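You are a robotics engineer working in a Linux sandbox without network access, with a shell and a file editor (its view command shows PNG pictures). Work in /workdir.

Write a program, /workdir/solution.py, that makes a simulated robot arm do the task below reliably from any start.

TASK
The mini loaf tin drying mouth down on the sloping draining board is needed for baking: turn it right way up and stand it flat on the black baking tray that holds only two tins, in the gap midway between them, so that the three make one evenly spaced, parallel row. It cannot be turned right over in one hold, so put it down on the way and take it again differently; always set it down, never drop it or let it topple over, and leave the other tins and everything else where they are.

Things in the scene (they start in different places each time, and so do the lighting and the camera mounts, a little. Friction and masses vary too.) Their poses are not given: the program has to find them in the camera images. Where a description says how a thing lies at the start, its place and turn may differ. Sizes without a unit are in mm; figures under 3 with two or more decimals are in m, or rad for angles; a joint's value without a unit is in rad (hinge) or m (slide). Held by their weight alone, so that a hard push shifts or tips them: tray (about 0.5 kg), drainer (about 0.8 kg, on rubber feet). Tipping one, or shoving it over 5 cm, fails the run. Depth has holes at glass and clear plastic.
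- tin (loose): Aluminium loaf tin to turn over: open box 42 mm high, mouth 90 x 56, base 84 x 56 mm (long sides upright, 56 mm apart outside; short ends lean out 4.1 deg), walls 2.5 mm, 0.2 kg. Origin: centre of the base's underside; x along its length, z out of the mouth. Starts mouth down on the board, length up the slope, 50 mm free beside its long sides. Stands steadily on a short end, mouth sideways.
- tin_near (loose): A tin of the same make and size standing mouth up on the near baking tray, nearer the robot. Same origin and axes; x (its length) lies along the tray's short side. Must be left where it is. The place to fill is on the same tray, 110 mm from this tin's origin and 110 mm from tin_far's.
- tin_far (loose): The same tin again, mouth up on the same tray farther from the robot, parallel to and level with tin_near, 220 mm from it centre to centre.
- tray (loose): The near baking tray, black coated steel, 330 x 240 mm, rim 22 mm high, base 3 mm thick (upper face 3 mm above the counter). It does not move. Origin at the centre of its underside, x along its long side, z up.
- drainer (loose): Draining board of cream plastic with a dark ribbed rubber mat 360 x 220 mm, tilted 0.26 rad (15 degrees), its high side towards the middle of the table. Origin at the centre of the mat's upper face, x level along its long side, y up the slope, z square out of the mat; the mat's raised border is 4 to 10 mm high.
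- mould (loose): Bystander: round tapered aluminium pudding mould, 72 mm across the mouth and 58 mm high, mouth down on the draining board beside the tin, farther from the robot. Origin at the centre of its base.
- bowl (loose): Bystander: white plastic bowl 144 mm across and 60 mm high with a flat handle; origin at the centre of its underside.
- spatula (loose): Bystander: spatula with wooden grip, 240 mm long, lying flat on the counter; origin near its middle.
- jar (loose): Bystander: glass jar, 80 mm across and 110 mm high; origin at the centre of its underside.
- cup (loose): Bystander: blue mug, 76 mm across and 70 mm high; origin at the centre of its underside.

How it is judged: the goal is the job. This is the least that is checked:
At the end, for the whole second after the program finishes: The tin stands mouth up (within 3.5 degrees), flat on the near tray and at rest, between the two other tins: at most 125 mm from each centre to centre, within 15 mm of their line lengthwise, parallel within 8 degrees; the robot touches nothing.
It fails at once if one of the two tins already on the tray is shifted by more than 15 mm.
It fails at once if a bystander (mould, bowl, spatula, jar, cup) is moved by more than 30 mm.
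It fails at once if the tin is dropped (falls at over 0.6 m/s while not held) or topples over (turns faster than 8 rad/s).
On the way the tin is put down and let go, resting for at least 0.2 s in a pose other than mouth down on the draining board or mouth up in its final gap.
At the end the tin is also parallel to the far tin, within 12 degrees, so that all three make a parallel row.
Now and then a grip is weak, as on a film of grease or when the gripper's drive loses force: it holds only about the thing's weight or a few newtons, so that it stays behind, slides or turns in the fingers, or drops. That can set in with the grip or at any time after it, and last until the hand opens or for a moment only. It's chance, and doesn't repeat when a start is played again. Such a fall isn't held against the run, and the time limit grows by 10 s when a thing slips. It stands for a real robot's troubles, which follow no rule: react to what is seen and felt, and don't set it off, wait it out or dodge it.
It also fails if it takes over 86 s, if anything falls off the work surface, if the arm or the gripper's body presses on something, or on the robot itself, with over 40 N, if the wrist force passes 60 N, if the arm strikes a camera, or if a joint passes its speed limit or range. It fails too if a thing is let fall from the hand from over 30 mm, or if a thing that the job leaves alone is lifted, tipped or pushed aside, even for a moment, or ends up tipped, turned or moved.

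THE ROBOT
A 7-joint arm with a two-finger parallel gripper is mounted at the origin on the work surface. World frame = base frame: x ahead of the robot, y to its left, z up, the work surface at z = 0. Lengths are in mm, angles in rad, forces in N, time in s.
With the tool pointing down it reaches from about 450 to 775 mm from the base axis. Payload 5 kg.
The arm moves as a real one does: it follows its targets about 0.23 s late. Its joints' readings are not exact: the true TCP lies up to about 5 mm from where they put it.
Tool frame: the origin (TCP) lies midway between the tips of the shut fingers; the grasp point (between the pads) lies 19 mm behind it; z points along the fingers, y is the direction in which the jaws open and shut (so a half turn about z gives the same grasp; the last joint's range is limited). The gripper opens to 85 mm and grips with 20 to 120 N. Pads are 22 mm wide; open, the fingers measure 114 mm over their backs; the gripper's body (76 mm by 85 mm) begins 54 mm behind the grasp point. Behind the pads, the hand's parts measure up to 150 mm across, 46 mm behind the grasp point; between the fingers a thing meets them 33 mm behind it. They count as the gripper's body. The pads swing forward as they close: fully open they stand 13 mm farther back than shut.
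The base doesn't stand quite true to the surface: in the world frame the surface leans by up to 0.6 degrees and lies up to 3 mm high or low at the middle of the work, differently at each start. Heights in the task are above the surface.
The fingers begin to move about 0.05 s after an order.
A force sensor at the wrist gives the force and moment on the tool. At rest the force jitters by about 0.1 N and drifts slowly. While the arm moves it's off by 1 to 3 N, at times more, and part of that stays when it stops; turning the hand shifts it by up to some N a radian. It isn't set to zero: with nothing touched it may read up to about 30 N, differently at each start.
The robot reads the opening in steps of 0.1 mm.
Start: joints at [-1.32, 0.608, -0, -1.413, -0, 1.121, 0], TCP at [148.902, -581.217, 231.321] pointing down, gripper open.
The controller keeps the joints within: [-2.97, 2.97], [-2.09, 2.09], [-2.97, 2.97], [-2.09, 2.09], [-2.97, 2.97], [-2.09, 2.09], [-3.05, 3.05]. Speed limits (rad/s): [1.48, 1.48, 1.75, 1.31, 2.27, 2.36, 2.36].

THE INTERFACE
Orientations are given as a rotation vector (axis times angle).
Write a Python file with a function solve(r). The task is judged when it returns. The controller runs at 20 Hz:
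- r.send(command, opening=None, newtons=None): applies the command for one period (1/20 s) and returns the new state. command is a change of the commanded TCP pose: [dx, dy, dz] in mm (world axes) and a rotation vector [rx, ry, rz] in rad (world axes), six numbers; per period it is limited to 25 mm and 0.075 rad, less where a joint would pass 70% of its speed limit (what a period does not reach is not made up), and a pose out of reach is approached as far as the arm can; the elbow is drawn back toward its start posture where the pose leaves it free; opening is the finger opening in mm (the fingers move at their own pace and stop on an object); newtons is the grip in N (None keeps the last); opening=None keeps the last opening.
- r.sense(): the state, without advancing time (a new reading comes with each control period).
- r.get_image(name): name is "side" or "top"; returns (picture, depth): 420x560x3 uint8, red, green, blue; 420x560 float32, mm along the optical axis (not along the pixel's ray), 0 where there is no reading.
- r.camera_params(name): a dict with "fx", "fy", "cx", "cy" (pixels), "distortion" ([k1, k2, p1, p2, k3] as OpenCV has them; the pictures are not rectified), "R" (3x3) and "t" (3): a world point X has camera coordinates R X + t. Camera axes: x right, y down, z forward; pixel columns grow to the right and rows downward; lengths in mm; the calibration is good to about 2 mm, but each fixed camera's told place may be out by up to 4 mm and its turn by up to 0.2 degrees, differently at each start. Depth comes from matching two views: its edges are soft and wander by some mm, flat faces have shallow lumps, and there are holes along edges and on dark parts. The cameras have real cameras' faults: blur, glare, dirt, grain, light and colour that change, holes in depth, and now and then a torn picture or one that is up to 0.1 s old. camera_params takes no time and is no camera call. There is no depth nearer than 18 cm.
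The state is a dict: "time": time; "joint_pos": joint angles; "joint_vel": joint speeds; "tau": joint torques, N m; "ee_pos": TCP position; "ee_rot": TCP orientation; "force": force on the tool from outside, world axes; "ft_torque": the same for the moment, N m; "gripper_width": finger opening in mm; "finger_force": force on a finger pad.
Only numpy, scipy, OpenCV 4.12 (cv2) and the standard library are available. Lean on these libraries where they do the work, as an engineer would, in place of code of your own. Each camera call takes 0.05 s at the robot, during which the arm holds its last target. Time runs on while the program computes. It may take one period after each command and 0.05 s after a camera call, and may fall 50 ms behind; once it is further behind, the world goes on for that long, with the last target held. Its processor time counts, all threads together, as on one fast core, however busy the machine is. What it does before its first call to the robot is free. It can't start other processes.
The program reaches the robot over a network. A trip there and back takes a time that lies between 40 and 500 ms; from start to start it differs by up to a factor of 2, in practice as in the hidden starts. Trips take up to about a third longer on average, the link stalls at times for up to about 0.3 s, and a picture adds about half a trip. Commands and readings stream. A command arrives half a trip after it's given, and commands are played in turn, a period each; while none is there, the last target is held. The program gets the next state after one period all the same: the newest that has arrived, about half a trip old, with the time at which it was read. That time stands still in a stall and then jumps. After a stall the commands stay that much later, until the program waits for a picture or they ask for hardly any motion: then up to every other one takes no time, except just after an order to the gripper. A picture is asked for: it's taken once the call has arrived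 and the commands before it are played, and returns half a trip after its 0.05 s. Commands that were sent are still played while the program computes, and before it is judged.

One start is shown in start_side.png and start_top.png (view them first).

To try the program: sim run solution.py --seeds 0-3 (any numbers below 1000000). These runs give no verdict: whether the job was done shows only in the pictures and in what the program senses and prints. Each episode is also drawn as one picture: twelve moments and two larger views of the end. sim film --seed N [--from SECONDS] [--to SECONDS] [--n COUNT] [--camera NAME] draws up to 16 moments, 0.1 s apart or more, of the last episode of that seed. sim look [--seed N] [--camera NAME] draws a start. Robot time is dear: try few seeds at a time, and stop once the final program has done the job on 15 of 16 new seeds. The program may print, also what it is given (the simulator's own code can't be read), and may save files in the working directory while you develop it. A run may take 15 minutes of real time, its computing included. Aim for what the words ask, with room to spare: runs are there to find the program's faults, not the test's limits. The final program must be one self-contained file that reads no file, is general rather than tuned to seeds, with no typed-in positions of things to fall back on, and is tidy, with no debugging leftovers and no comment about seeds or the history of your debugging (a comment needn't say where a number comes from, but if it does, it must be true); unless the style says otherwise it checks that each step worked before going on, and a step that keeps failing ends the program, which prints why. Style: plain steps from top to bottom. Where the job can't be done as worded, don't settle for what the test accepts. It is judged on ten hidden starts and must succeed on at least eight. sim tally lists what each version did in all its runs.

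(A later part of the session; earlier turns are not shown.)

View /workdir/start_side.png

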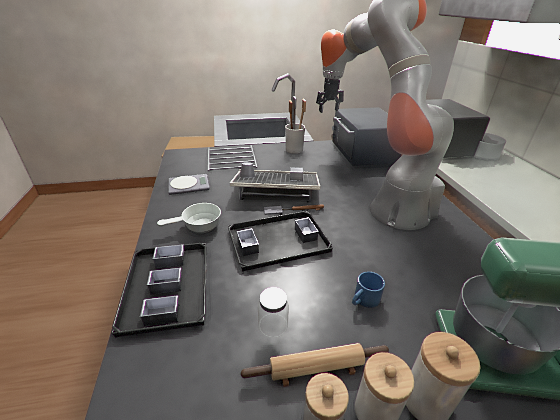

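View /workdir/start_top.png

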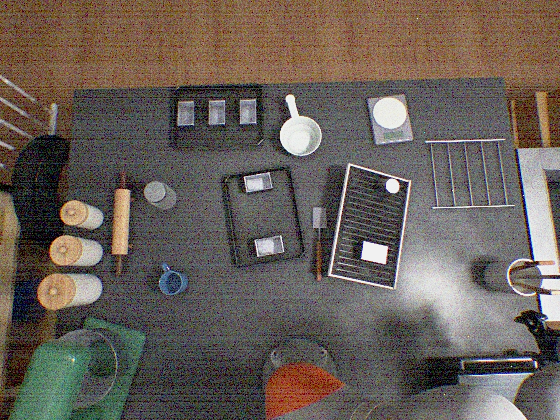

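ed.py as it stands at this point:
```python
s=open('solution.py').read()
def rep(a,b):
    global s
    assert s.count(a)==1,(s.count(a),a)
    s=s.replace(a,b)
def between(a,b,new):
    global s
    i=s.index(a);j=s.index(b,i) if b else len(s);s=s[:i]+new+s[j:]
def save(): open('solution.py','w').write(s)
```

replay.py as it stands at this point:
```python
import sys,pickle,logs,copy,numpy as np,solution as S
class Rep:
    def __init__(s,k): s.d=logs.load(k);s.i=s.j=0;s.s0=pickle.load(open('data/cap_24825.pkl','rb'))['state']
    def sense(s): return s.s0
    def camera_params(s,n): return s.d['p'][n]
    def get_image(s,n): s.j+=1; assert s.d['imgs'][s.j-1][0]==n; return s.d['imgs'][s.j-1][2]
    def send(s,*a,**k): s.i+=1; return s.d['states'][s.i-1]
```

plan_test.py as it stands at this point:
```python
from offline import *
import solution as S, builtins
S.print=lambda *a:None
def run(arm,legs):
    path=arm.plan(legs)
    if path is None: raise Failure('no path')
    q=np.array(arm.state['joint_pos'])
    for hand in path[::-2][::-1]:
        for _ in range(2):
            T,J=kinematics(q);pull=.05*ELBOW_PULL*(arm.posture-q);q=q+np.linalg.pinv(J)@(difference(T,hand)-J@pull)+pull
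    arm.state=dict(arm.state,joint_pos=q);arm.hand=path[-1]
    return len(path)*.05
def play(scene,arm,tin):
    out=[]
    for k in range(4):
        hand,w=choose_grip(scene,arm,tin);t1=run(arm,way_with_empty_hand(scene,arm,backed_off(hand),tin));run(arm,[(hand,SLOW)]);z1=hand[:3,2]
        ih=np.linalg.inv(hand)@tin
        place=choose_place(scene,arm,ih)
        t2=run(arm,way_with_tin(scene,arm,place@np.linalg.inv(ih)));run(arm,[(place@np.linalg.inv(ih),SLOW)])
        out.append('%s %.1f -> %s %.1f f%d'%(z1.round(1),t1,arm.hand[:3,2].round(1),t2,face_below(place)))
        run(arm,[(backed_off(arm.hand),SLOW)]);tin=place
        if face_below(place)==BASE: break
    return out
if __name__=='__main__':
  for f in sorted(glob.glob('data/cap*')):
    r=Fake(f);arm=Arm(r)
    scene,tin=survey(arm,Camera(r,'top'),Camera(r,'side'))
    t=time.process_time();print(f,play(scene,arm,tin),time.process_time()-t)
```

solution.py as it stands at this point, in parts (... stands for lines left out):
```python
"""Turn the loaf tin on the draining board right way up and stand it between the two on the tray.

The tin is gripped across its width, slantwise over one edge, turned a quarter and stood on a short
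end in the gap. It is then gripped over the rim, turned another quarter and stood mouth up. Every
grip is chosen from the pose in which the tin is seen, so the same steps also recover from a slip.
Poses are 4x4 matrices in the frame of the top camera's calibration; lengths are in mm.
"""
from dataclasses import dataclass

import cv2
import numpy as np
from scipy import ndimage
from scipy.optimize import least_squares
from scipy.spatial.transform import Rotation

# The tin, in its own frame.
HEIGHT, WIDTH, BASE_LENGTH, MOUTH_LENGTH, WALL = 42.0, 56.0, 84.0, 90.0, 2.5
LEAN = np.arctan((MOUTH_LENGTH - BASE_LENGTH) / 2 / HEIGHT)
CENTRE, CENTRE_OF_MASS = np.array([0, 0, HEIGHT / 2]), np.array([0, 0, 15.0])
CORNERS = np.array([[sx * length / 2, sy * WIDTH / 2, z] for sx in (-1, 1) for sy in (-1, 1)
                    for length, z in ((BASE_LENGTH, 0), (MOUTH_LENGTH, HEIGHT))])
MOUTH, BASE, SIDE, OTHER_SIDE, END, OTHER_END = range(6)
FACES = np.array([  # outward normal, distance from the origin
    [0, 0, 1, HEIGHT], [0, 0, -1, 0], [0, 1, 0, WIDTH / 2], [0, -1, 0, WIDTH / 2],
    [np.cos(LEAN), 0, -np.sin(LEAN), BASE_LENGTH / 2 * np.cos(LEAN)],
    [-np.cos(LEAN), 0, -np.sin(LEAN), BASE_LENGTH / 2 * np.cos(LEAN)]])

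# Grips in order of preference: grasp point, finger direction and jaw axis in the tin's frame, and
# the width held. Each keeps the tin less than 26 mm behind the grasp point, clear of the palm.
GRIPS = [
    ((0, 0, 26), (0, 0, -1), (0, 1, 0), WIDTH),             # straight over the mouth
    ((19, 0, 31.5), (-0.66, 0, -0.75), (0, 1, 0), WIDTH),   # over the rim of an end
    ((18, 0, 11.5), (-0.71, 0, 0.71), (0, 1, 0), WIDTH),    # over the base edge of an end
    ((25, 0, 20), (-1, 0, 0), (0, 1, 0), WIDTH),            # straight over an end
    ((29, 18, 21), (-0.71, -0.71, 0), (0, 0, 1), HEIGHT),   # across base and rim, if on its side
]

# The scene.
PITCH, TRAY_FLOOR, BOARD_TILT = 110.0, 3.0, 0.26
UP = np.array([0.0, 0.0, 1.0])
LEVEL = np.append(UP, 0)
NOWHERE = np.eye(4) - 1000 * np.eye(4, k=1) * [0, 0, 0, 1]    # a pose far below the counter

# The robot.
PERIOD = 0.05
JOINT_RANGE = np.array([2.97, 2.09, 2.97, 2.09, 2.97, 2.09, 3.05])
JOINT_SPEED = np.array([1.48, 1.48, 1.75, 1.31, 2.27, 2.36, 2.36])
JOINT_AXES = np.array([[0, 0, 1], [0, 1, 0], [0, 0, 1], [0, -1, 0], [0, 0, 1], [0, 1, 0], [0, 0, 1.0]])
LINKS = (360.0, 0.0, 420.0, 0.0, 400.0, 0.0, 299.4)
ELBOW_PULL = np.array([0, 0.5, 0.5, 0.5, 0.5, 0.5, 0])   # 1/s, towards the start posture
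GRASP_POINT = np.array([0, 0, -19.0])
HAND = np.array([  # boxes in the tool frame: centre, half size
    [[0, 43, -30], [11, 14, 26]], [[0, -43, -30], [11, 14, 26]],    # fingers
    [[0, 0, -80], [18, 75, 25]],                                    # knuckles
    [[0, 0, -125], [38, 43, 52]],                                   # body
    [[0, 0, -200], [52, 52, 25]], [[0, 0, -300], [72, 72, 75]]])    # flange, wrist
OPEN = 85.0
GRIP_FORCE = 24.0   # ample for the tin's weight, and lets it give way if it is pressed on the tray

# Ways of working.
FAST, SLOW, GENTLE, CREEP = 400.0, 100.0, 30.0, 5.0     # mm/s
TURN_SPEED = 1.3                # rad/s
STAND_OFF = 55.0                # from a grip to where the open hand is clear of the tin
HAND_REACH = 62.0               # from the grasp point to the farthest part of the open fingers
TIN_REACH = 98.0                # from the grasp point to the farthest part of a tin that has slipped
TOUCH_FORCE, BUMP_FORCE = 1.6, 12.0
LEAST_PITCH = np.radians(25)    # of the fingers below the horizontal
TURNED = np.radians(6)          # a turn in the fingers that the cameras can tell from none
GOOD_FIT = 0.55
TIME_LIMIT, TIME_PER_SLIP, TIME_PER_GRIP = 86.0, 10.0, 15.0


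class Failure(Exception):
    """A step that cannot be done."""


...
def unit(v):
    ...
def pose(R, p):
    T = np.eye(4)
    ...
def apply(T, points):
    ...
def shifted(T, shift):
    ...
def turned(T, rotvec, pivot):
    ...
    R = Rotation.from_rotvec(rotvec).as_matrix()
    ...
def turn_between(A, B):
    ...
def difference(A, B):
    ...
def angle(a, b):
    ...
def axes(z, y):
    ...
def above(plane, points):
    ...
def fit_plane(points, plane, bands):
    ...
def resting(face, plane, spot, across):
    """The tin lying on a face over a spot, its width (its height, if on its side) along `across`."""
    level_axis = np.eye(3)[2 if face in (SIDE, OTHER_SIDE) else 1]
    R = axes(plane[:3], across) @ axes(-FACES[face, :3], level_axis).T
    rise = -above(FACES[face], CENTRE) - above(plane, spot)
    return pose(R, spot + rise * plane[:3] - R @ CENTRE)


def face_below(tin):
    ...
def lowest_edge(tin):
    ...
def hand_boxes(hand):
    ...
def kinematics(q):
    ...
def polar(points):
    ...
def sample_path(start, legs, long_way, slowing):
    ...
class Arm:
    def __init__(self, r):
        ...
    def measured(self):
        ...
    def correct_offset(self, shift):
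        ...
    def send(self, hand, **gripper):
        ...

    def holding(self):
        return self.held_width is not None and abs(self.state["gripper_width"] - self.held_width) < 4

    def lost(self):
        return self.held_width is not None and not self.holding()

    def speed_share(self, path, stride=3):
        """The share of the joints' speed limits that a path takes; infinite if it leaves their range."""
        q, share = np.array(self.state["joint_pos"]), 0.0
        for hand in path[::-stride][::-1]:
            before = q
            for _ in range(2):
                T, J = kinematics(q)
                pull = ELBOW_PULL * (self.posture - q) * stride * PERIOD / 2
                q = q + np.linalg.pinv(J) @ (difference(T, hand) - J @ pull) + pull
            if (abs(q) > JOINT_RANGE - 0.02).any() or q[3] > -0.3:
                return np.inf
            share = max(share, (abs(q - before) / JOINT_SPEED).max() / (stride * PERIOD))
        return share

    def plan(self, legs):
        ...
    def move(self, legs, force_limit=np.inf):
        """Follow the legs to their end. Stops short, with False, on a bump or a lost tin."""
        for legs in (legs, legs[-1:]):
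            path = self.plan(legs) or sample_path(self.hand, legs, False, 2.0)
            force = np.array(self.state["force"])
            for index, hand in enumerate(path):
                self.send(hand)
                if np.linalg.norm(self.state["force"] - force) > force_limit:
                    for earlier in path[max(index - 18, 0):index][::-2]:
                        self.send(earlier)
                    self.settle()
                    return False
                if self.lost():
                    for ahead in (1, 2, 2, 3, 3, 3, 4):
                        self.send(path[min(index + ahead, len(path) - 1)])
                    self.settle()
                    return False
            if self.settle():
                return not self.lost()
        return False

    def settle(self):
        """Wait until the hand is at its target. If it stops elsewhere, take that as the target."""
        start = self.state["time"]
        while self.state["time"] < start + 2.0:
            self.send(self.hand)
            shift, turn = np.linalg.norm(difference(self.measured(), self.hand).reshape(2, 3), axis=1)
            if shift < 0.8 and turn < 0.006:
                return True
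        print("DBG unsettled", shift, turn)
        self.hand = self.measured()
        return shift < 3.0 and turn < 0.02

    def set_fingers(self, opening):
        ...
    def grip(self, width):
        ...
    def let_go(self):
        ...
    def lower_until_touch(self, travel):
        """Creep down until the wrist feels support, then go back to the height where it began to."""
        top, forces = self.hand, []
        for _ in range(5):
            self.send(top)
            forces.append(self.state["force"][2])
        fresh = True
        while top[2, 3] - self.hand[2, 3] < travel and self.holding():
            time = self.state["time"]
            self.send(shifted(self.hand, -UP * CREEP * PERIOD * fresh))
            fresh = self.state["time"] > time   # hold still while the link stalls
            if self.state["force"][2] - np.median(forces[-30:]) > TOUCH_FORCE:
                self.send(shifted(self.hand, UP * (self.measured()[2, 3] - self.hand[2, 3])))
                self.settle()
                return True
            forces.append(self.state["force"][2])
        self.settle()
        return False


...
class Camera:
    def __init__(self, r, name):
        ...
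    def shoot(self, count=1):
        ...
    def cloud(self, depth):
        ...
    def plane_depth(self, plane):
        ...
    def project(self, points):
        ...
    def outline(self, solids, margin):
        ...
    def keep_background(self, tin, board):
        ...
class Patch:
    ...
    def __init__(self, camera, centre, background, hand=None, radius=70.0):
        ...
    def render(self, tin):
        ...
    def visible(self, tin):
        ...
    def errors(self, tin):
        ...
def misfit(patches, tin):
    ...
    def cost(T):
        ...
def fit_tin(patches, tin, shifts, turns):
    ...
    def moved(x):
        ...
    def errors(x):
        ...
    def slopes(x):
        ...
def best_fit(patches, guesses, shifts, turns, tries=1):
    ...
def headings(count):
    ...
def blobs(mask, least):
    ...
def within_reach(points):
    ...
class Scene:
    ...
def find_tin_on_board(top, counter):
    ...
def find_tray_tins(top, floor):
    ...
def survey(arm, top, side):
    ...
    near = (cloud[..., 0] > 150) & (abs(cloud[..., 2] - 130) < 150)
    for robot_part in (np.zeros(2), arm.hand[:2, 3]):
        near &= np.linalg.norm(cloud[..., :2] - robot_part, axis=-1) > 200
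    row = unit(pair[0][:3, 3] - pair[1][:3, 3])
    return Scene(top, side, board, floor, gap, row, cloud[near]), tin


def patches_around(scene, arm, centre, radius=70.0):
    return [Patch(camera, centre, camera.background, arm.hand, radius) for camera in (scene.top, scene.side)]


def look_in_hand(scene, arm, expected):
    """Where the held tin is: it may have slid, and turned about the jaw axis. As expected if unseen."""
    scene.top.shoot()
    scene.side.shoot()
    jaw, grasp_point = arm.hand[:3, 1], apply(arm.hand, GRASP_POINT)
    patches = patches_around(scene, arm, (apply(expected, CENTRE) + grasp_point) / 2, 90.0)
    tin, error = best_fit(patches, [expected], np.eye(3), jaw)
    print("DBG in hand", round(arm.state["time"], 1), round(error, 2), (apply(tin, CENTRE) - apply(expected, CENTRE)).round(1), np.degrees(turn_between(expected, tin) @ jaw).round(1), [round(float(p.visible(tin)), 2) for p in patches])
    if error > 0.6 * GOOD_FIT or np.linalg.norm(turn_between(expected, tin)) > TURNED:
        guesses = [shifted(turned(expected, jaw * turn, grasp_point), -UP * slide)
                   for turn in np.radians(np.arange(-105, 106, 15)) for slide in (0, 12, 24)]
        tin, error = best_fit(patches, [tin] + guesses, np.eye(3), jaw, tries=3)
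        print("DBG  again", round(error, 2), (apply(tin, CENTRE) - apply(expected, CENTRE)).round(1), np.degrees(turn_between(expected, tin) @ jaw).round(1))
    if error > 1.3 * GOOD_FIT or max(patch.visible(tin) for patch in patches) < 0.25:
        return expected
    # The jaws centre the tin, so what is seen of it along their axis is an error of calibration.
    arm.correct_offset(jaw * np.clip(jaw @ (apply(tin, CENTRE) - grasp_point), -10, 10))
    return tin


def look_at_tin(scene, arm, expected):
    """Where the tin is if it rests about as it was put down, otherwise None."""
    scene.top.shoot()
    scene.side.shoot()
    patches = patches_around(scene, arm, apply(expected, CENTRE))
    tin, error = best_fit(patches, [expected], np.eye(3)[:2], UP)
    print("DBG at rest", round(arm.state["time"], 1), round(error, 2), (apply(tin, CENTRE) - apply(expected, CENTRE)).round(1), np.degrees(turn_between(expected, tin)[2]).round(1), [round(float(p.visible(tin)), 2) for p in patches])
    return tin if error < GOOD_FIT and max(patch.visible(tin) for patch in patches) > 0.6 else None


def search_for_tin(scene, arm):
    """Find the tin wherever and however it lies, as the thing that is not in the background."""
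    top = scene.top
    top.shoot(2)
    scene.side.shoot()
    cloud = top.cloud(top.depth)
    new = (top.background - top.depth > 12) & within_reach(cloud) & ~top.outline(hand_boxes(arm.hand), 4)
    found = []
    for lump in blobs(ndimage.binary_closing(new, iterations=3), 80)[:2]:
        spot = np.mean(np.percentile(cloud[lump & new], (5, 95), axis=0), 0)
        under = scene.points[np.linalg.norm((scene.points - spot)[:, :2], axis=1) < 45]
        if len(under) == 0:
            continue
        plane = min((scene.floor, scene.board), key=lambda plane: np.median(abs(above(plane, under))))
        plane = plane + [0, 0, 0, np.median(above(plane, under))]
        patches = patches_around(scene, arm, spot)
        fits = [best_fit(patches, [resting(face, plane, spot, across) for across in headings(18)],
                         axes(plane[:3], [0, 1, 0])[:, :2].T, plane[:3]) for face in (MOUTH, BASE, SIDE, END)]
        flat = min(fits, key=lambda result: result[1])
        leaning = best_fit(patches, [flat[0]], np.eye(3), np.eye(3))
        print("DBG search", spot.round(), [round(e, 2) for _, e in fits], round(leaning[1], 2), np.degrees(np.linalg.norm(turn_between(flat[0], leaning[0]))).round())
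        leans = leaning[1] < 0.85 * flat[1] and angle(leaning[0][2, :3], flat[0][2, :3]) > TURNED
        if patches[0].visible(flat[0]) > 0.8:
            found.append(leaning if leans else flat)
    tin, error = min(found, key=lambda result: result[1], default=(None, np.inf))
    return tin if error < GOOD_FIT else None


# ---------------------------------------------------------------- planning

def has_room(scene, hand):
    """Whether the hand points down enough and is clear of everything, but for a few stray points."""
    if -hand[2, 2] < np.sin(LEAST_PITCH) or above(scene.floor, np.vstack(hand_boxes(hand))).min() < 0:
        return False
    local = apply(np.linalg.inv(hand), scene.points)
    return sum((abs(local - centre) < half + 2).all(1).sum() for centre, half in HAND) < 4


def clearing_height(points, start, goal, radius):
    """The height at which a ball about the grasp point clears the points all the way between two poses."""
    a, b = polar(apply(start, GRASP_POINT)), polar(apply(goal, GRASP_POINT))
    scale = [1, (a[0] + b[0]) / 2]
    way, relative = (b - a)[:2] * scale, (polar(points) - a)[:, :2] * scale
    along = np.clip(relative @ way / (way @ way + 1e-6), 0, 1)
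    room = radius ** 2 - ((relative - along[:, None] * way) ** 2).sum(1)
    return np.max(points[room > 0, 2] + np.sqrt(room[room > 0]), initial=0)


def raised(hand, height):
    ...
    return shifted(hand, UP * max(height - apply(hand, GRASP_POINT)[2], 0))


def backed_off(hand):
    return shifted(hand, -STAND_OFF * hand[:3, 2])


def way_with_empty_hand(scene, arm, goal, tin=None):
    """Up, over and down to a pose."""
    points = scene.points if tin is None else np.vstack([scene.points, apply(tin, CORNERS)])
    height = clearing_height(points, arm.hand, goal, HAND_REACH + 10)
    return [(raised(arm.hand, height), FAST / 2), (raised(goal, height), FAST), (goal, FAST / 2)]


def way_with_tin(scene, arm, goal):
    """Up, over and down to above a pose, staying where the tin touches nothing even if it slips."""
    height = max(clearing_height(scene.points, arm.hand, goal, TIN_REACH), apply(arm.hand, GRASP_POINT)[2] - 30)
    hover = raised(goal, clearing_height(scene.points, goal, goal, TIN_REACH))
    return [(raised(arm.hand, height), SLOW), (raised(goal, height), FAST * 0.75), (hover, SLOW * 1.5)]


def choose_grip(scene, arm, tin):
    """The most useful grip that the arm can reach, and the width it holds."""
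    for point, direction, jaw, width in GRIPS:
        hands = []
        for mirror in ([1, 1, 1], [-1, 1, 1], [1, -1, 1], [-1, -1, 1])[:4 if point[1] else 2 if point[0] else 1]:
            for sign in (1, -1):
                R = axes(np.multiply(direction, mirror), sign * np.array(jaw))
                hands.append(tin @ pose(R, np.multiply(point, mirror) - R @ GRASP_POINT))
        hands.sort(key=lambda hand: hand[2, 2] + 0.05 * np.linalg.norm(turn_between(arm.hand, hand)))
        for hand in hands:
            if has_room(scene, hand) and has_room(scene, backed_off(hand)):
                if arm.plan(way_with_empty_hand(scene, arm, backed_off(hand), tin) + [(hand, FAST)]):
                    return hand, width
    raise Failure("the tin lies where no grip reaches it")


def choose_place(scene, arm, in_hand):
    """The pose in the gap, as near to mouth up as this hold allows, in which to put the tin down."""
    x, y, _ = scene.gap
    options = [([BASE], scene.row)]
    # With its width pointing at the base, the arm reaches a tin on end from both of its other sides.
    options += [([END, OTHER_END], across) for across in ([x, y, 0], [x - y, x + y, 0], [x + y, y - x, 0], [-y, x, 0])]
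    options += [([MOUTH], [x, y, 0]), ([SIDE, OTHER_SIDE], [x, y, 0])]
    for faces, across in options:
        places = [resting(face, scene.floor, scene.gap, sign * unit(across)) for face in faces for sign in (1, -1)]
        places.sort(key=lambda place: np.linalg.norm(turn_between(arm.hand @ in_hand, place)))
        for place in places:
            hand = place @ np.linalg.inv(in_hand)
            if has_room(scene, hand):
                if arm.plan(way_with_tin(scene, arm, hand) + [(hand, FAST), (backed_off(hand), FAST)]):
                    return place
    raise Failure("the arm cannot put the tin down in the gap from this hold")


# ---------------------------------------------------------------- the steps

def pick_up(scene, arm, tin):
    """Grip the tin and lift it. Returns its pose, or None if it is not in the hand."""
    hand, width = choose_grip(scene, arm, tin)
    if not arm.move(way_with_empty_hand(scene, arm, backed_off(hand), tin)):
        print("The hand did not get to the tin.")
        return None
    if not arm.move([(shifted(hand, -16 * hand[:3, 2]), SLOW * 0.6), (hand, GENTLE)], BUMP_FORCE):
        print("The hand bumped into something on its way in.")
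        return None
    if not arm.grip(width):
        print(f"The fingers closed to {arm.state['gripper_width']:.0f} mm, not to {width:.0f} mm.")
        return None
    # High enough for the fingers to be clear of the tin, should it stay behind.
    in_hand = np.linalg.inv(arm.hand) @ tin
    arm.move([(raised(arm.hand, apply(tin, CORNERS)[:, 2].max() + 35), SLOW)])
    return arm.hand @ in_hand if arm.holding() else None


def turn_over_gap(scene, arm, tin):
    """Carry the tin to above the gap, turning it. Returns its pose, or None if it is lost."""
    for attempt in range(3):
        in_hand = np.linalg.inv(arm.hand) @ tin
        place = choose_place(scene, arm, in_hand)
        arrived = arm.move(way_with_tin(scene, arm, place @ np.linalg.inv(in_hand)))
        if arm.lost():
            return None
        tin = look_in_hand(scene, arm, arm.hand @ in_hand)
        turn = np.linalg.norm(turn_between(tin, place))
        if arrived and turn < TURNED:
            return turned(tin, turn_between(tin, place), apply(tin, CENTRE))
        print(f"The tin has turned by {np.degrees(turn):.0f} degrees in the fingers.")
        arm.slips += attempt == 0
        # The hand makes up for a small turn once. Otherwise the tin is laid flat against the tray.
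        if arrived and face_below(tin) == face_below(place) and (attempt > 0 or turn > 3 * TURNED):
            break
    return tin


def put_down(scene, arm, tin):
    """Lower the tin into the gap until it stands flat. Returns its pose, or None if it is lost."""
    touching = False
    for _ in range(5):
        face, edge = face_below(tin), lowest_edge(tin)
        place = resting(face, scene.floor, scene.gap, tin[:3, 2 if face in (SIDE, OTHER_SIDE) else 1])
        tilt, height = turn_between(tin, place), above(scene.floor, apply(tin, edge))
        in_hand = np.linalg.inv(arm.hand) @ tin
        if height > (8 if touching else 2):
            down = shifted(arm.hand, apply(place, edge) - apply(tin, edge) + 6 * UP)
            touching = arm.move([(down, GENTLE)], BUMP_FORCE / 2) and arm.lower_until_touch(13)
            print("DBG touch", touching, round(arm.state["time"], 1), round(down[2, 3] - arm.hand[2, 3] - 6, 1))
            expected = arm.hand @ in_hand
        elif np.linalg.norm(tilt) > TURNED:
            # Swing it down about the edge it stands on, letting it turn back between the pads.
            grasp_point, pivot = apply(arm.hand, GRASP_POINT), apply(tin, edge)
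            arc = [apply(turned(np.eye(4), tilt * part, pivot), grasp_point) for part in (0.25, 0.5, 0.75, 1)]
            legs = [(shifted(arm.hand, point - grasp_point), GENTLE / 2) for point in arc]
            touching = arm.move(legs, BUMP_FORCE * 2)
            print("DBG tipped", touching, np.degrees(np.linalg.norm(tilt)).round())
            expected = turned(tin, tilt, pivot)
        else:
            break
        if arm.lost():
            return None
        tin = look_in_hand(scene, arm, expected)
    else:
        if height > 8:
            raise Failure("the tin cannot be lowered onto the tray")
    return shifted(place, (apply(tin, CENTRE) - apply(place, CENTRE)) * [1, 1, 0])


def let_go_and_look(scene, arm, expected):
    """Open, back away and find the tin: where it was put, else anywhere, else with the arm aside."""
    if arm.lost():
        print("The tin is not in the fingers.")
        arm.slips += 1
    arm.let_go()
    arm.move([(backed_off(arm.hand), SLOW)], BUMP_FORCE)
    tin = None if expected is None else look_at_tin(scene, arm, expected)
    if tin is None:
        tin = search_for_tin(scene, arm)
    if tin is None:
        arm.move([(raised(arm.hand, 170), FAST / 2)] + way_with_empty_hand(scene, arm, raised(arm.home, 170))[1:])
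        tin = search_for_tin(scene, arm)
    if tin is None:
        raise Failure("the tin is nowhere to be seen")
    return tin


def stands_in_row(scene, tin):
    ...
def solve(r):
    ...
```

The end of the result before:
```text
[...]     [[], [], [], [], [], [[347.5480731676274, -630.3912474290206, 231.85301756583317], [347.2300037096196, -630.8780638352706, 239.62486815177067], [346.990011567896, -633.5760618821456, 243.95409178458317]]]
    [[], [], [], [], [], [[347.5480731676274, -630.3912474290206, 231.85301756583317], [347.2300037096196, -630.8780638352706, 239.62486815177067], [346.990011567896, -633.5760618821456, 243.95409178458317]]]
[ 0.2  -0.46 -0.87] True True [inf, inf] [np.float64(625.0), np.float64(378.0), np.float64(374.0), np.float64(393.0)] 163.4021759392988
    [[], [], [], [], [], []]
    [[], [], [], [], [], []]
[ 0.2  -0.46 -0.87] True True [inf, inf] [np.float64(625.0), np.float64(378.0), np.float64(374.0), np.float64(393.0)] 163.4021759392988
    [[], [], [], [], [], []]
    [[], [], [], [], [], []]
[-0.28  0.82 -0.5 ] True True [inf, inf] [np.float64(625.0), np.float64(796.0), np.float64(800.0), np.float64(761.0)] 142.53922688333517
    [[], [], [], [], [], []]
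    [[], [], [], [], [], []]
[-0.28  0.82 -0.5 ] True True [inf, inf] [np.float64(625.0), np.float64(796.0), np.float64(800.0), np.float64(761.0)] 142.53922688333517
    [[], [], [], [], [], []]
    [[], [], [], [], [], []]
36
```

```bash
cd /workdir; cat > exp7.py <<'E'
import pickle,solution as S
from solution import *
np.set_printoptions(linewidth=250,precision=1,suppress=True)
L=pickle.load(open('data/looks.pkl','rb'))
for key,t,hand,exp,P in L:
    jaw=hand[:3,1];g=apply(hand,GRASP_POINT);o=''
    for p in (P,P[:1]):
        a,ea=best_fit(p,[exp],np.eye(3),[]);b,eb=best_fit(p,[a],np.eye(3),jaw)
        gs=[shifted(turned(exp,jaw*tt,g),-UP*s) for tt in np.radians(np.arange(-105,106,15)) for s in (0,12,24)]
        c,ec=best_fit(p,[b]+gs,np.eye(3),jaw,3)
        # what a true turn would cost
        d=[best_fit(p,[turned(a,jaw*np.radians(x),apply(a,CENTRE))],np.eye(3),[])[1]/ea for x in (-20,-10,10,20)]
        o+=' | %.2f r%.2f %5.1f r%.2f %5.1f  %s'%(ea,eb/ea,np.degrees(turn_between(exp,b)@jaw),ec/ea,np.degrees(turn_between(exp,c)@jaw),' '.join('%.2f'%x for x in d))
    print(key,'%.0f'%t,face_below(exp),o)
E
OMP_NUM_THREADS=1 python exp7.py
```

```text
45053 13 4  | 0.24 r0.98   1.3 r0.97   1.8  1.97 1.41 1.35 1.85 | 0.19 r0.99   0.6 r0.99   0.6  3.03 1.58 1.14 1.30
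45053 17 4  | 0.28 r0.99  -1.4 r0.99  -1.4  1.83 1.24 1.26 1.53 | 0.26 r1.00   0.6 r1.00   0.7  1.82 1.13 1.08 1.18
45053 32 1  | 0.22 r1.00  -0.0 r0.99  -1.1  1.60 1.27 1.23 1.49 | 0.22 r1.00  -0.0 r0.99   0.7  1.19 1.04 1.02 1.09
45053 38 1  | 0.42 r0.96   1.3 r0.96   1.3  1.57 1.22 1.11 1.33 | 0.47 r0.99   4.4 r0.99   4.4  1.11 1.03 1.00 1.06
13303 12 5  | 0.24 r0.99  -0.2 r0.99  -0.2  1.89 1.40 1.52 2.02 | 0.22 r1.00   0.0 r1.00   0.0  2.82 2.04 1.13 1.19
13303 16 5  | 0.28 r1.00  -0.4 r0.99  -1.5  1.91 1.29 1.39 1.66 | 0.25 r0.98  -1.6 r0.95  -2.7  1.99 1.20 1.11 1.17
13303 30 1  | 0.22 r1.00   0.0 r1.00   0.8  1.65 1.32 1.11 1.32 | 0.21 r1.00  -0.0 r1.00  -0.8  1.35 1.09 1.09 1.20
13303 36 1  | 0.45 r1.00   0.6 r1.00   1.1  1.33 1.16 1.11 1.27 | 0.47 r1.00  -0.0 r1.00   1.7  1.02 1.02 1.03 1.10
38350 13 4  | 0.28 r0.98   1.7 r0.98   1.6  1.73 1.35 1.23 1.60 | 0.27 r0.98   2.4 r0.98   3.9  1.24 1.82 1.00 1.04
38350 17 4  | 0.34 r1.00  -0.0 r1.00  -0.0  1.67 1.24 1.22 1.45 | 0.30 r0.98   2.3 r0.97   6.8  2.16 1.41 0.97 1.00
38350 31 1  | 0.23 r1.00   1.3 r0.99   2.1  1.68 1.25 1.10 1.30 | 0.21 r0.99   3.7 r0.98   2.3  1.49 1.15 1.01 1.06
38350 37 1  | 0.44 r1.00  -0.4 r1.00  -0.6  1.31 1.15 1.15 1.31 | 0.60 r1.00   0.0 r0.96   9.8  0.97 1.03 0.96 0.97
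34896 14 4  | 0.27 r0.98   1.6 r0.98   2.2  1.82 1.39 1.29 1.73 | 0.25 r0.99   2.0 r0.98   1.2  1.89 1.77 1.07 1.12
34896 18 4  | 0.36 r1.00   1.6 r0.99   0.7  1.78 1.32 1.14 1.34 | 0.29 r1.00   0.0 r0.99  -2.3  1.88 1.19 1.02 1.04
34896 34 1  | 0.25 r0.98   3.0 r0.98   3.2  1.55 1.27 1.06 1.26 | 0.22 r1.00   0.0 r1.00  -2.4  1.29 1.05 1.04 1.11
34896 40 1  | 0.48 r1.00   1.9 r0.99   2.3  1.27 1.11 1.09 1.23 | 0.54 r1.00   2.5 r0.99   5.4  1.02 1.04 1.00 1.05
31705 15 4  | 0.40 r1.00  -0.0 r0.99  -0.6  1.36 1.20 1.50 1.78 | 0.24 r0.97  -1.2 r0.97  -1.2  1.15 1.18 2.05 1.86
31705 20 4  | 0.47 r0.98  -3.2 r0.98  -3.3  1.10 1.01 1.22 1.51 | 0.27 r0.95  -3.5 r0.95  -3.5  1.06 0.99 1.48 2.20
31705 34 1  | 0.36 r0.93 -14.5 r0.93 -11.7  0.96 0.94 1.29 1.53 | 0.20 r0.97  -2.7 r0.97  -2.7  1.07 0.99 1.48 1.98
31705 37 4  | 0.33 r0.77   9.2 r0.77   8.6  1.22 1.26 0.77 1.10 | 0.38 r0.95   8.7 r0.94  10.4  1.23 1.12 0.96 0.96
31705 42 4  | 0.31 r1.00   1.1 r0.99   1.0  1.67 1.33 1.18 1.44 | 0.37 r1.00   0.0 r0.99  13.0  1.12 1.09 1.01 0.99
31705 46 4  | 0.33 r0.89   5.8 r0.89   5.8  1.28 1.41 0.96 1.26 | 0.29 r1.00  -0.9 r1.00  -0.9  1.45 1.04 1.04 1.06
31705 59 1  | 0.31 r0.99  -2.3 r0.99  -2.3  1.07 1.00 1.33 1.62 | 0.18 r0.99  -1.4 r0.98  -1.3  1.13 1.04 1.51 2.04
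31705 64 1  | 0.67 r1.00  -1.9 r0.99  -1.2  1.10 1.03 1.05 1.11 | 0.50 r0.97  -2.1 r0.97  -2.1  1.08 0.99 1.00 1.10
14133 13 5  | 0.24 r1.00   0.0 r0.98  -0.0  1.99 1.48 1.52 2.05 | 0.26 r0.96   4.7 r0.94   5.3  2.38 1.31 0.96 1.01
14133 18 5  | 0.30 r1.00   0.0 r1.00   0.0  1.87 1.34 1.28 1.58 | 0.25 r0.99  -1.7 r0.99  -1.7  1.99 1.15 1.06 1.11
14133 32 1  | 0.20 r0.98   2.0 r0.96   3.1  1.78 1.37 1.11 1.41 | 0.20 r0.98   2.8 r0.93   3.7  1.18 1.01 0.99 1.03
14133 38 1  | 0.37 r1.00  -0.6 r1.00  -0.7  1.68 1.27 1.24 1.52 | 0.40 r1.00  -0.0 r1.00  -0.0  1.13 1.04 1.04 1.17
32510 14 5  | 0.29 r1.00   0.6 r1.00   0.6  1.60 1.26 1.29 1.75 | 0.38 r1.00   0.0 r1.00   0.0  1.07 1.27 1.02 1.01
32510 19 5  | 0.35 r0.98  -1.7 r0.98  -1.7  1.68 1.24 1.29 1.46 | 0.38 r0.99   2.4 r0.99   2.4  1.75 1.16 0.99 1.00
32510 35 1  | 0.22 r0.96   4.2 r0.95   3.8  1.69 1.32 1.05 1.31 | 0.24 r1.00   0.0 r0.99   0.2  1.12 1.04 1.05 1.11
32510 40 1  | 0.41 r1.00   0.0 r1.00   0.0  1.34 1.12 1.15 1.35 | 0.53 r0.99  -5.6 r0.99  -5.8  0.99 1.00 1.05 1.10
1656 13 5  | 0.23 r0.99   0.8 r0.99   0.8  1.99 1.45 1.48 2.03 | 0.24 r1.00   0.0 r1.00   0.0  2.75 1.84 1.02 1.07
1656 18 5  | 0.32 r1.00  -0.7 r0.99  -1.4  1.80 1.25 1.25 1.44 | 0.27 r1.00  -0.2 r1.00  -0.9  2.06 1.32 1.03 1.07
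1656 33 1  | 0.21 r0.98  -2.6 r0.98  -2.6  1.54 1.16 1.20 1.39 | 0.18 r0.99  -1.5 r0.99  -3.1  1.29 1.00 1.09 1.17
1656 38 1  | 0.44 r0.91  -4.6 r0.91  -4.4  1.26 1.04 1.24 1.43 | 0.50 r1.00  -1.2 r1.00  -1.3  1.02 1.03 1.01 1.02
```

```bash
cd /workdir; cat > edit3.py <<'E'
from ed import *
between('# Grips in order','# The scene.','''# Grips in order of preference: grasp point, finger direction and jaw axis in the tin's frame, and
# the width held. Each keeps the tin within about 26 mm behind the grasp point, clear of the palm.
GRIPS = [
    ((0, 0, 26), (0, 0, -1), (0, 1, 0), WIDTH),             # straight over the mouth
    ((19, 0, 31.5), (-0.66, 0, -0.75), (0, 1, 0), WIDTH),   # over the rim of an end
    ((12, 0, 32), (-0.52, 0, -0.85), (0, 1, 0), WIDTH),
    ((18, 0, 11.5), (-0.71, 0, 0.71), (0, 1, 0), WIDTH),    # over the base edge of an end
    ((16, 0, 11.5), (-0.62, 0, 0.79), (0, 1, 0), WIDTH),
    ((13, 0, 11.5), (-0.53, 0, 0.85), (0, 1, 0), WIDTH),
    ((25, 0, 20), (-1, 0, 0), (0, 1, 0), WIDTH),            # straight over an end
    ((0, 0, 14), (-0.26, 0, 0.97), (0, 1, 0), WIDTH),       # over the base, only to bring it in reach
    ((29, 15, 21), (-0.71, -0.71, 0), (0, 0, 1), HEIGHT),   # across base and rim, if on its side
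    ((0, 13, 21), (0, -1, 0), (0, 0, 1), HEIGHT),
]

''')
rep('400.0, 100.0, 30.0, 5.0 ','400.0, 100.0, 30.0, 4.0 ')
rep('''            if shift < 0.8 and turn < 0.006:
                return True
        print("DBG unsettled", shift, turn)
        self.hand = self.measured()
        return shift < 3.0 and turn < 0.02
''','''            slack = 1 if self.state["time"] < start + 1.0 else 3
            if shift < 0.8 * slack and turn < 0.006 * slack:
                return True
        print("DBG unsettled", shift, turn)
        self.hand = self.measured()
        return False
''')
rep('''UP * (self.measured()[2, 3] - self.hand[2, 3])))
                self.settle()
''','''UP * (self.measured()[2, 3] + 0.2 - self.hand[2, 3])))
''')
rep('''apply(tin, edge) + 6 * UP)''','''apply(tin, edge) + 8 * UP)''')
rep('arm.lower_until_touch(13)','arm.lower_until_touch(14)')
rep('arm.hand[2, 3] - 6, 1)','arm.hand[2, 3] - 8, 1)')
between('def patches_around','def look_at_tin','''def patches_around(scene, arm, centre, radius=70.0):
    return [Patch(camera, centre, camera.background, arm.hand, radius) for camera in (scene.top, scene.side)]


def look_near(scene, arm, expected, radius):
    """Take new pictures, and keep the patches in which the arm does not hide the expected tin."""
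    scene.top.shoot()
    scene.side.shoot()
    patches = patches_around(scene, arm, apply(expected, CENTRE), radius)
    return [patch for patch in patches if patch.visible(expected) > 0.18]


def look_in_hand(scene, arm, expected):
    """Where the held tin is: it may have slid, and turned about the jaw axis. As expected if unseen."""
    patches = look_near(scene, arm, expected, 90.0)
    if not patches:
        print("DBG unseen")
        return expected
    jaw, grasp_point = arm.hand[:3, 1], apply(arm.hand, GRASP_POINT)
    tin, error = best_fit(patches, [expected], np.eye(3), [])
    guesses = [shifted(turned(expected, jaw * turn, grasp_point), -UP * slide)
               for turn in np.radians(np.arange(-105, 106, 15)) for slide in (0, 12, 24)]
    slipped, slipped_error = best_fit(patches, [tin] + guesses, np.eye(3), jaw, tries=3)
    for T, e in ((tin, error), (slipped, slipped_error)): print("DBG in hand", round(arm.state["time"], 1), round(e, 2), (apply(T, CENTRE) - apply(expected, CENTRE)).round(1), np.degrees(turn_between(expected, T) @ jaw).round(1), [round(float(p.visible(T)), 2) for p in patches]) if T is tin or e < 0.9 * error else 0
    if slipped_error < CLEARLY_BETTER * error:
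        tin, error = slipped, slipped_error
    if error > POOR_FIT:
        return expected
    # The jaws centre the tin, so what is seen of it along their axis is an error of calibration.
    arm.correct_offset(jaw * np.clip(jaw @ (apply(tin, CENTRE) - grasp_point), -10, 10))
    return tin


''')
between('''    scene.top.shoot()
    scene.side.shoot()
    patches = patches_around(scene, arm, apply(expected, CENTRE))
''','    tin, error = best_fit','''    patches = look_near(scene, arm, expected, 70.0)
    if not patches:
        return None
''')
rep('GOOD_FIT = 0.55\n','GOOD_FIT, POOR_FIT = 0.55, 0.75    # limits of misfit()\nCLEARLY_BETTER = 0.85           # ratio of two misfits\n')
rep('leaning[1] < 0.85 * flat[1]','leaning[1] < CLEARLY_BETTER * flat[1]')
between('def has_room','def clearing_height','''def collides(scene, hand, boxes):
    """Whether more than a few stray points lie in these parts of the hand."""
    local = apply(np.linalg.inv(hand), scene.points)
    local = local[abs(local[:, :2]).max(1) < 80]
    return sum((abs(local - centre) < half + 2).all(1).sum() for centre, half in boxes) > 3


def has_room(scene, hand):
    """Whether the hand points down enough and is clear of the counter and of everything on it."""
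    return (-hand[2, 2] > np.sin(LEAST_PITCH) and above(scene.floor, np.vstack(hand_boxes(hand))).min() > 0
            and not collides(scene, hand, HAND))


def passable(scene, arm, legs):
    """Whether the joints can follow the legs, with the hand's body and the wrist clear all the way."""
    path = arm.plan(legs)
    return path is not None and not any(collides(scene, hand, HAND[2:]) for hand in path[8::4])


''')
rep('if arm.plan(way_with_empty','if passable(scene, arm, way_with_empty')
rep('if arm.plan(way_with_tin','if passable(scene, arm, way_with_tin')
rep('''        for mirror in ([1, 1, 1], [-1, 1, 1], [1, -1, 1], [-1, -1, 1])[:4 if point[1] else 2 if point[0] else 1]:
''','''        for mirror in [(x, y, 1) for x in {1, -1 if direction[0] else 1} for y in {1, -1 if direction[1] else 1}]:
''')
between('        places.sort(','        for place in places','''        # Best with the hand beyond the tin as the side camera sees it, then with the least turn.
        hands = [place @ np.linalg.inv(in_hand) for place in places]
        costs = [np.linalg.norm(turn_between(arm.hand, hand)) + 4 * (hand[:3, 2] @ scene.side.R[2] > 0.5)
                 for hand in hands]
''')
between('        for place in places','    raise Failure("the arm cannot','''        for i in np.argsort(costs):
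            ending = [(hands[i], FAST), (backed_off(hands[i]), FAST)]
            if has_room(scene, hands[i]) and passable(scene, arm, way_with_tin(scene, arm, hands[i]) + ending):
                return places[i]
''')
between('            # Swing it down','            print("DBG tipped"','''            pivot = apply(tin, edge)
            touching = arm.move(way_to_lay_flat(scene, arm, tilt, pivot), BUMP_FORCE * 2)
''')
rep('''def choose_grip(''','''def way_to_lay_flat(scene, arm, tilt, pivot):
    """Swing the tin down about the edge it stands on.

    The hand turns with it as far as there is room; for the rest the tin turns between the pads.
    """
    def hand_at(part, share):
        hand = turned(arm.hand, tilt * part, pivot)
        return turned(hand, tilt * part * (share - 1), apply(hand, GRASP_POINT))

    shares = (share for share in (1.0, 0.7, 0.4) if has_room(scene, hand_at(1, share))
              and passable(scene, arm, [(hand_at(1, share), GENTLE)]))
    share = next(shares, 0.0)
    return [(hand_at(part, share), GENTLE / 2) for part in (0.25, 0.5, 0.75, 1)]


def choose_grip(''')
save()
E
python edit3.py
cat > stress.py <<'E'
from replay import *
from plan_test import *
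import collections,re
scenes=[]
for k in (45053,13303,38350,34896,31705,14133,32510,1656,42157,4754):
    r=Rep(k);arm=Arm(r);scene,tin=survey(arm,Camera(r,'top'),Camera(r,'side'));scenes.append((k,scene,tin))
    a=Arm(r);hand,w=choose_grip(scene,a,tin);path=a.plan(way_with_empty_hand(scene,a,backed_off(hand),tin));m=1e9
    for h in path[::2]:
        l=apply(np.linalg.inv(h),scene.points[scene.points[:,2]>145])
        m=min(m,min(np.linalg.norm(np.maximum(abs(l-c)-hf,0),axis=1).min() for c,hf in HAND))
    t=time.process_time()
    try: print(k,'tall margin %.0f'%m,play(scene,arm,tin),'%.2f'%(time.process_time()-t))
    except Failure as e: print(k,e)
rng=np.random.default_rng(0);cnt=collections.Counter()
for n in range(int(sys.argv[1])):
    k,scene,tin=scenes[n%len(scenes)];scene=copy.copy(scene)
    # shift the tin on its board and move the whole lot a little
    tin=turned(shifted(tin,np.cross(scene.board[:3],UP)/.26*0+tin[:3,1]*rng.uniform(-25,25)),scene.board[:3]*rng.uniform(-.2,.2),tin[:3,3])
    a=rng.uniform(-.65,.65);scene.row=np.array([np.cos(a),np.sin(a),0])
    keep=np.linalg.norm((scene.points-scene.gap)[:,:2],axis=1)>200;scene.points=scene.points[keep]
    scene.gap=scene.gap+np.append(rng.uniform(-25,25,2),0)
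    try: o=play(scene,Arm(Rep(k)),tin);res=len(o)
    except Failure as e: res=str(e);o=''
    cnt[res]+=1
    if res!=2: print(k,tin[:3,3],tin[:3,1],scene.gap,scene.row,res,o)
print(cnt)
E
OMP_NUM_THREADS=1 python stress.py 150
```

```text
45053 tall margin 99 ['[-0.2 -0.5 -0.9] 2.5 -> [-0.4  0.6 -0.6] 3.6 f4', '[ 0.4 -0.6 -0.7] 2.9 -> [ 0.1  0.6 -0.7] 4.2 f1'] 0.53
13303 tall margin 77 ['[-0.  -0.5 -0.9] 2.2 -> [-0.3  0.7 -0.7] 3.6 f5', '[ 0.2 -0.7 -0.7] 2.8 -> [-0.1  0.7 -0.7] 2.9 f1'] 0.27
38350 tall margin 116 ['[-0.1 -0.5 -0.9] 2.5 -> [-0.2  0.7 -0.7] 3.5 f4', '[ 0.2 -0.7 -0.7] 3.0 -> [-0.1  0.6 -0.8] 2.7 f1'] 0.28
34896 tall margin 101 ['[-0.2 -0.5 -0.9] 2.1 -> [-0.2  0.7 -0.7] 3.5 f4', '[ 0.2 -0.7 -0.7] 3.0 -> [-0.1  0.7 -0.8] 2.9 f1'] 0.27
31705 tall margin 37 ['[-0.1  0.9 -0.5] 1.6 -> [-0.2  0.7 -0.6] 4.5 f4', '[ 0.2 -0.7 -0.7] 3.0 -> [-0.4 -0.5 -0.8] 3.8 f1'] 0.69
14133 tall margin 102 ['[-0.1 -0.5 -0.9] 2.6 -> [-0.4  0.6 -0.7] 3.6 f5', '[ 0.4 -0.6 -0.7] 3.0 -> [-0.   0.7 -0.8] 3.8 f1'] 0.30
32510 tall margin 103 ['[ 0.  -0.5 -0.9] 2.6 -> [-0.3  0.7 -0.7] 3.6 f5', '[ 0.3 -0.6 -0.7] 2.9 -> [-0.1  0.6 -0.7] 2.8 f1'] 0.28
1656 tall margin 118 ['[-0.  -0.5 -0.9] 2.6 -> [-0.3  0.7 -0.7] 3.5 f5', '[ 0.2 -0.7 -0.7] 3.1 -> [ 0.   0.7 -0.8] 3.7 f1'] 0.30
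42157 tall margin 114 ['[ 0.1 -0.3 -1. ] 1.8 -> [-0.5  0.8 -0.5] 4.3 f5', '[ 0.4 -0.6 -0.7] 3.2 -> [ 0.1  0.7 -0.8] 3.9 f1'] 0.53
4754 tall margin 43 ['[-0.3  0.8 -0.6] 1.6 -> [-0.3  0.8 -0.6] 4.4 f4', '[ 0.3 -0.6 -0.7] 3.3 -> [ 0.2  0.6 -0.7] 4.5 f1'] 0.68
42157 [ 378.13 -340.95  109.9 ] [ 1.    0.06 -0.  ] [487.45 287.84   5.22] [0.99 0.12 0.  ] no path 
42157 [ 394.9  -334.72  111.22] [0.95 0.3  0.06] [513.73 317.32   5.22] [ 0.81 -0.59  0.  ] 4 ['[-0.2  0.8 -0.6] 1.5 -> [-0.4  0.7 -0.6] 4.8 f4', '[ 0.4 -0.6 -0.7] 3.1 -> [-0.4  0.6 -0.7] 3.1 f4', '[-0.4  0.6 -0.7] 0.9 -> [-0.4  0.6 -0.7] 0.5 f4', '[-0.4  0.6 -0.7] 0.9 -> [-0.4  0.6 -0.7] 0.5 f4']
4754 [ 422.93 -308.92   99.89] [ 0.99  0.16 -0.02] [546.26 223.7    0.16] [0.94 0.35 0.  ] no path 
45053 [ 398.23 -157.04  109.56] [-0.93  0.37 -0.  ] [502.82 301.17   7.99] [ 0.83 -0.56  0.  ] 4 ['[-0.2 -0.5 -0.9] 2.5 -> [-0.4  0.7 -0.6] 3.9 f4', '[ 0.4 -0.6 -0.7] 2.9 -> [-0.4  0.6 -0.7] 3.5 f4', '[-0.4  0.6 -0.7] 0.9 -> [-0.4  0.6 -0.7] 0.5 f4', '[-0.4  0.6 -0.7] 0.9 -> [-0.4  0.6 -0.7] 0.5 f4']
Counter({2: 146, 'no path': 2, 4: 2})
```

```bash
cd /workdir; cat > edit4.py <<'E'
from ed import *
between('    def speed_share','    def move','''    def foresee(self, path, margin, stride=3):
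        """The share of the joints' speed limits that a path takes (infinite out of range), and its end."""
        q, share = np.array(self.state["joint_pos"]), 0.0
        limits = np.maximum(JOINT_RANGE - margin, abs(q) + 0.005)
        for hand in path[::-stride][::-1]:
            before = q
            for _ in range(2):
                T, J = kinematics(q)
                pull = ELBOW_PULL * (self.posture - q) * stride * PERIOD / 2
                q = q + np.linalg.pinv(J) @ (difference(T, hand) - J @ pull) + pull
            if (abs(q) > limits).any() or q[3] > -0.25 - margin:
                return np.inf, q
            share = max(share, (abs(q - before) / JOINT_SPEED).max() / (stride * PERIOD))
        return share, q

    def plan(self, legs, margin):
        """A path through the legs that keeps the joints a margin inside their range, and its last joint angles."""
        for long_way in (False, True):
            share, q = self.foresee(sample_path(self.hand, legs, long_way, 1.0), margin)
            if share < 1.5 - 10 * margin:
                return sample_path(self.hand, legs, long_way, max(share / 0.6, 1.0)), q
        return None, None

''')
rep('share < 1.5 - 10 * margin','share < 2.0')
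rep('''            path = self.plan(legs) or sample_path(self.hand, legs, False, 2.0)
''','''            path = self.plan(legs, 0.0)[0] or self.plan(legs, -0.06)[0]
            if path is None:
                return False
''')
between('def passable','def clearing_height','''def rehearse(scene, arm, legs):
    """The arm as it would be after the legs; None if its joints, the hand's body or the wrist forbid them."""
    path, q = arm.plan(legs, JOINT_MARGIN)
    if path is None or any(collides(scene, hand, HAND[2:]) for hand in path[8::4]):
        return None
    after = copy.copy(arm)
    after.hand, after.state = path[-1], {"joint_pos": q}
    return after


''')
rep('from dataclasses','import copy\nfrom dataclasses')
rep('LEAST_PITCH =','JOINT_MARGIN = 0.03\nLEAST_PITCH =')
rep('and passable(scene, arm, [(hand_at','and rehearse(scene, arm, [(hand_at')
between('def choose_grip','# ---------------------------------------------------------------- the steps','''def way_out(scene, arm):
    """The open hand's way off the tin: backwards or, if the arm cannot do that, upwards."""
    ways = ([(hand, SLOW)] for hand in (backed_off(arm.hand), shifted(arm.hand, STAND_OFF * UP)))
    return next((legs for legs in ways if rehearse(scene, arm, legs)), None)


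def choose_place(scene, arm, in_hand):
    """The pose in the gap, as near to mouth up as this hold allows, to put the tin down in; or None."""
    x, y, _ = scene.gap
    options = [([BASE], scene.row)]
    # With its width pointing at the base, the arm reaches a tin on end from both of its other sides.
    options += [(ENDS, across) for across in ([x, y, 0], [x - y, x + y, 0], [x + y, y - x, 0], [-y, x, 0])]
    options += [([MOUTH], [x, y, 0]), (SIDES, [x, y, 0])]
    for faces, across in options:
        places = [resting(face, scene.floor, scene.gap, sign * unit(across)) for face in faces for sign in (1, -1)]
        hands = [place @ np.linalg.inv(in_hand) for place in places]
        # Best with the hand beyond the tin as the side camera sees it, then with the least turn.
        costs = [np.linalg.norm(turn_between(arm.hand, hand)) + 4 * (hand[:3, 2] @ scene.side.R[2] > 0.5)
                 for hand in hands]
        for i in np.argsort(costs):
            if has_room(scene, hands[i]):
                after = rehearse(scene, arm, way_with_tin(scene, arm, hands[i]) + [(hands[i], FAST)])
                if after and way_out(scene, after):
                    return places[i]
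    return None


def hands_for(tin, point, direction, jaw):
    """The hand's poses for a grip and for its mirror images."""
    mirrors = [(x, y, 1) for x in {1, -1 if direction[0] else 1} for y in {1, -1 if direction[1] else 1}]
    for mirror in mirrors:
        for sign in (1, -1):
            R = axes(np.multiply(direction, mirror), np.multiply(jaw, sign))
            yield tin @ pose(R, np.multiply(point, mirror) - R @ GRASP_POINT)


def choose_grip(scene, arm, tin):
    """A hand pose and the width it holds: one that gets the tin a quarter turn on, else one that moves it."""
    wanted = [BASE] if face_below(tin) in [BASE] + ENDS else [BASE] + ENDS
    second_best = None
    for point, direction, jaw, width in GRIPS:
        hands = sorted(hands_for(tin, point, direction, jaw),
                       key=lambda hand: hand[2, 2] + 0.05 * np.linalg.norm(turn_between(arm.hand, hand)))
        for hand in hands:
            if not (has_room(scene, hand) and has_room(scene, backed_off(hand))):
                continue
            after = rehearse(scene, arm, way_with_empty_hand(scene, arm, backed_off(hand), tin)
                             + [(hand, FAST), (lifted(hand, tin), FAST)])
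            place = after and choose_place(scene, after, np.linalg.inv(hand) @ tin)
            if place is not None:
                if face_below(place) in wanted:
                    return hand, width
                second_best = second_best or (hand, width)
    if second_best is None:
        raise Failure("the tin lies where no grip reaches it")
    return second_best


''')
rep('''def way_with_empty_hand''','''def lifted(hand, tin):
    """High enough for the fingers to be clear of the tin, should it stay behind."""
    return raised(hand, apply(tin, CORNERS)[:, 2].max() + 35)


def way_with_empty_hand''')
between('    # High enough for the fingers to be clear of the tin, should it stay behind.\n    in_hand','    return arm.hand @ in_hand if','''    in_hand = np.linalg.inv(arm.hand) @ tin
    arm.move([(lifted(arm.hand, tin), SLOW)])
''')
rep('''MOUTH, BASE, SIDE, OTHER_SIDE, END, OTHER_END = range(6)''','''MOUTH, BASE, SIDES, ENDS = 0, 1, [2, 3], [4, 5]''')
s2=None
import ed
ed.s=ed.s.replace('in (SIDE, OTHER_SIDE)','in SIDES').replace('(MOUTH, BASE, SIDE, END)','(MOUTH, BASE, SIDES[0], ENDS[0])')
rep('''        place = choose_place(scene, arm, in_hand)
        arrived''','''        place = choose_place(scene, arm, in_hand)
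        if place is None and attempt > 0:
            break
        if place is None:
            raise Failure("the arm cannot bring the tin to the gap from this hold")
        arrived''')
rep('''    arm.move([(backed_off(arm.hand), SLOW)], BUMP_FORCE)
''','''    arm.move(way_out(scene, arm) or [(shifted(arm.hand, STAND_OFF * UP), SLOW)], BUMP_FORCE)
''')
save()
E
python edit4.py
sed -i 's/path=arm.plan(legs)/path=arm.plan(legs,0)[0] or arm.plan(legs,-.06)[0]/; s/run(arm,\[(backed_off(arm.hand),SLOW)\])/run(arm,way_out(scene,arm) or [(shifted(arm.hand,55*UP),SLOW)])/; s/ih=np.linalg.inv(hand)@tin/ih=np.linalg.inv(hand)@tin;run(arm,[(lifted(hand,tin),SLOW)])/' plan_test.py
sed -i 's/tin));m=1e9/tin),0)[0];m=1e9/' stress.py
cat >> stress.py <<'E'
# recovery poses
cnt=collections.Counter();worst=0
for n in range(int(sys.argv[2])):
    k,scene,tin0=scenes[n%len(scenes)];face=[0,1,2,4][rng.integers(4)];a=rng.uniform(0,6.28)
    spot=scene.gap+np.cross(UP,scene.row)*rng.uniform(-55,55)+scene.row*rng.uniform(-20,20)
    tin=resting(face,scene.floor,spot,np.array([np.cos(a),np.sin(a),0]))
    arm=Arm(Rep(k));h,w=choose_grip(scene,arm,tin0);run(arm,way_with_empty_hand(scene,arm,backed_off(h),tin0));run(arm,way_with_empty_hand(scene,arm,raised(pose(h[:3,:3],scene.gap*1.1),150)))
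    t=time.process_time()
    try: o=play(scene,arm,tin);res=len(o)
    except Exception as e: res=repr(e)
    worst=max(worst,time.process_time()-t);cnt[face,res]+=1
print(sorted(cnt.items(),key=str),worst)
E
OMP_NUM_THREADS=1 python stress.py 200 120
```

```text
45053 tall margin 99 ['[-0.2 -0.5 -0.9] 2.5 -> [-0.4  0.6 -0.6] 3.0 f4', '[ 0.4 -0.6 -0.7] 2.9 -> [ 0.1  0.6 -0.7] 3.4 f1'] 0.70
13303 tall margin 77 ['[-0.  -0.5 -0.9] 2.2 -> [-0.3  0.7 -0.7] 3.1 f5', '[ 0.2 -0.7 -0.7] 2.8 -> [-0.1  0.7 -0.7] 2.2 f1'] 0.66
38350 tall margin 116 ['[-0.1 -0.5 -0.9] 2.5 -> [-0.2  0.7 -0.7] 2.9 f4', '[ 0.2 -0.7 -0.7] 3.0 -> [-0.1  0.6 -0.8] 2.1 f1'] 0.41
34896 tall margin 101 ['[-0.2 -0.5 -0.9] 2.1 -> [-0.2  0.7 -0.7] 3.0 f4', '[ 0.2 -0.7 -0.7] 3.0 -> [-0.1  0.7 -0.8] 2.2 f1'] 0.68
31705 tall margin 37 ['[-0.1  0.9 -0.5] 1.6 -> [-0.2  0.7 -0.6] 4.0 f4', '[ 0.2 -0.7 -0.7] 3.0 -> [ 0.4  0.5 -0.7] 3.9 f1'] 0.94
14133 tall margin 102 ['[-0.1 -0.5 -0.9] 2.6 -> [-0.4  0.6 -0.7] 3.1 f5', '[ 0.4 -0.6 -0.7] 3.0 -> [-0.   0.7 -0.8] 3.0 f1'] 0.69
32510 tall margin 103 ['[ 0.  -0.5 -0.9] 2.6 -> [-0.3  0.7 -0.7] 3.0 f5', '[ 0.3 -0.6 -0.7] 2.9 -> [-0.1  0.6 -0.7] 2.2 f1'] 0.75
1656 tall margin 118 ['[-0.  -0.5 -0.9] 2.6 -> [-0.3  0.7 -0.7] 3.0 f5', '[ 0.2 -0.7 -0.7] 3.1 -> [ 0.   0.7 -0.8] 2.9 f1'] 0.78
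42157 tall margin 114 ['[ 0.1 -0.3 -1. ] 1.8 -> [-0.5  0.8 -0.5] 3.8 f5', '[ 0.4 -0.6 -0.7] 3.2 -> [ 0.1  0.7 -0.8] 3.1 f1'] 0.96
4754 tall margin 43 ['[-0.3  0.8 -0.6] 1.6 -> [-0.3  0.8 -0.6] 3.8 f4', '[ 0.3 -0.6 -0.7] 3.3 -> [ 0.2  0.6 -0.7] 3.6 f1'] 1.02
Counter({2: 200})
[((0, 2), 27), ((1, 1), 31), ((2, "Failure('the tin lies where no grip reaches it')"), 10), ((2, 2), 10), ((2, 3), 12), ((2, 4), 1), ((4, 1), 19), ((4, 2), 10)] 2.6422058679999907
```

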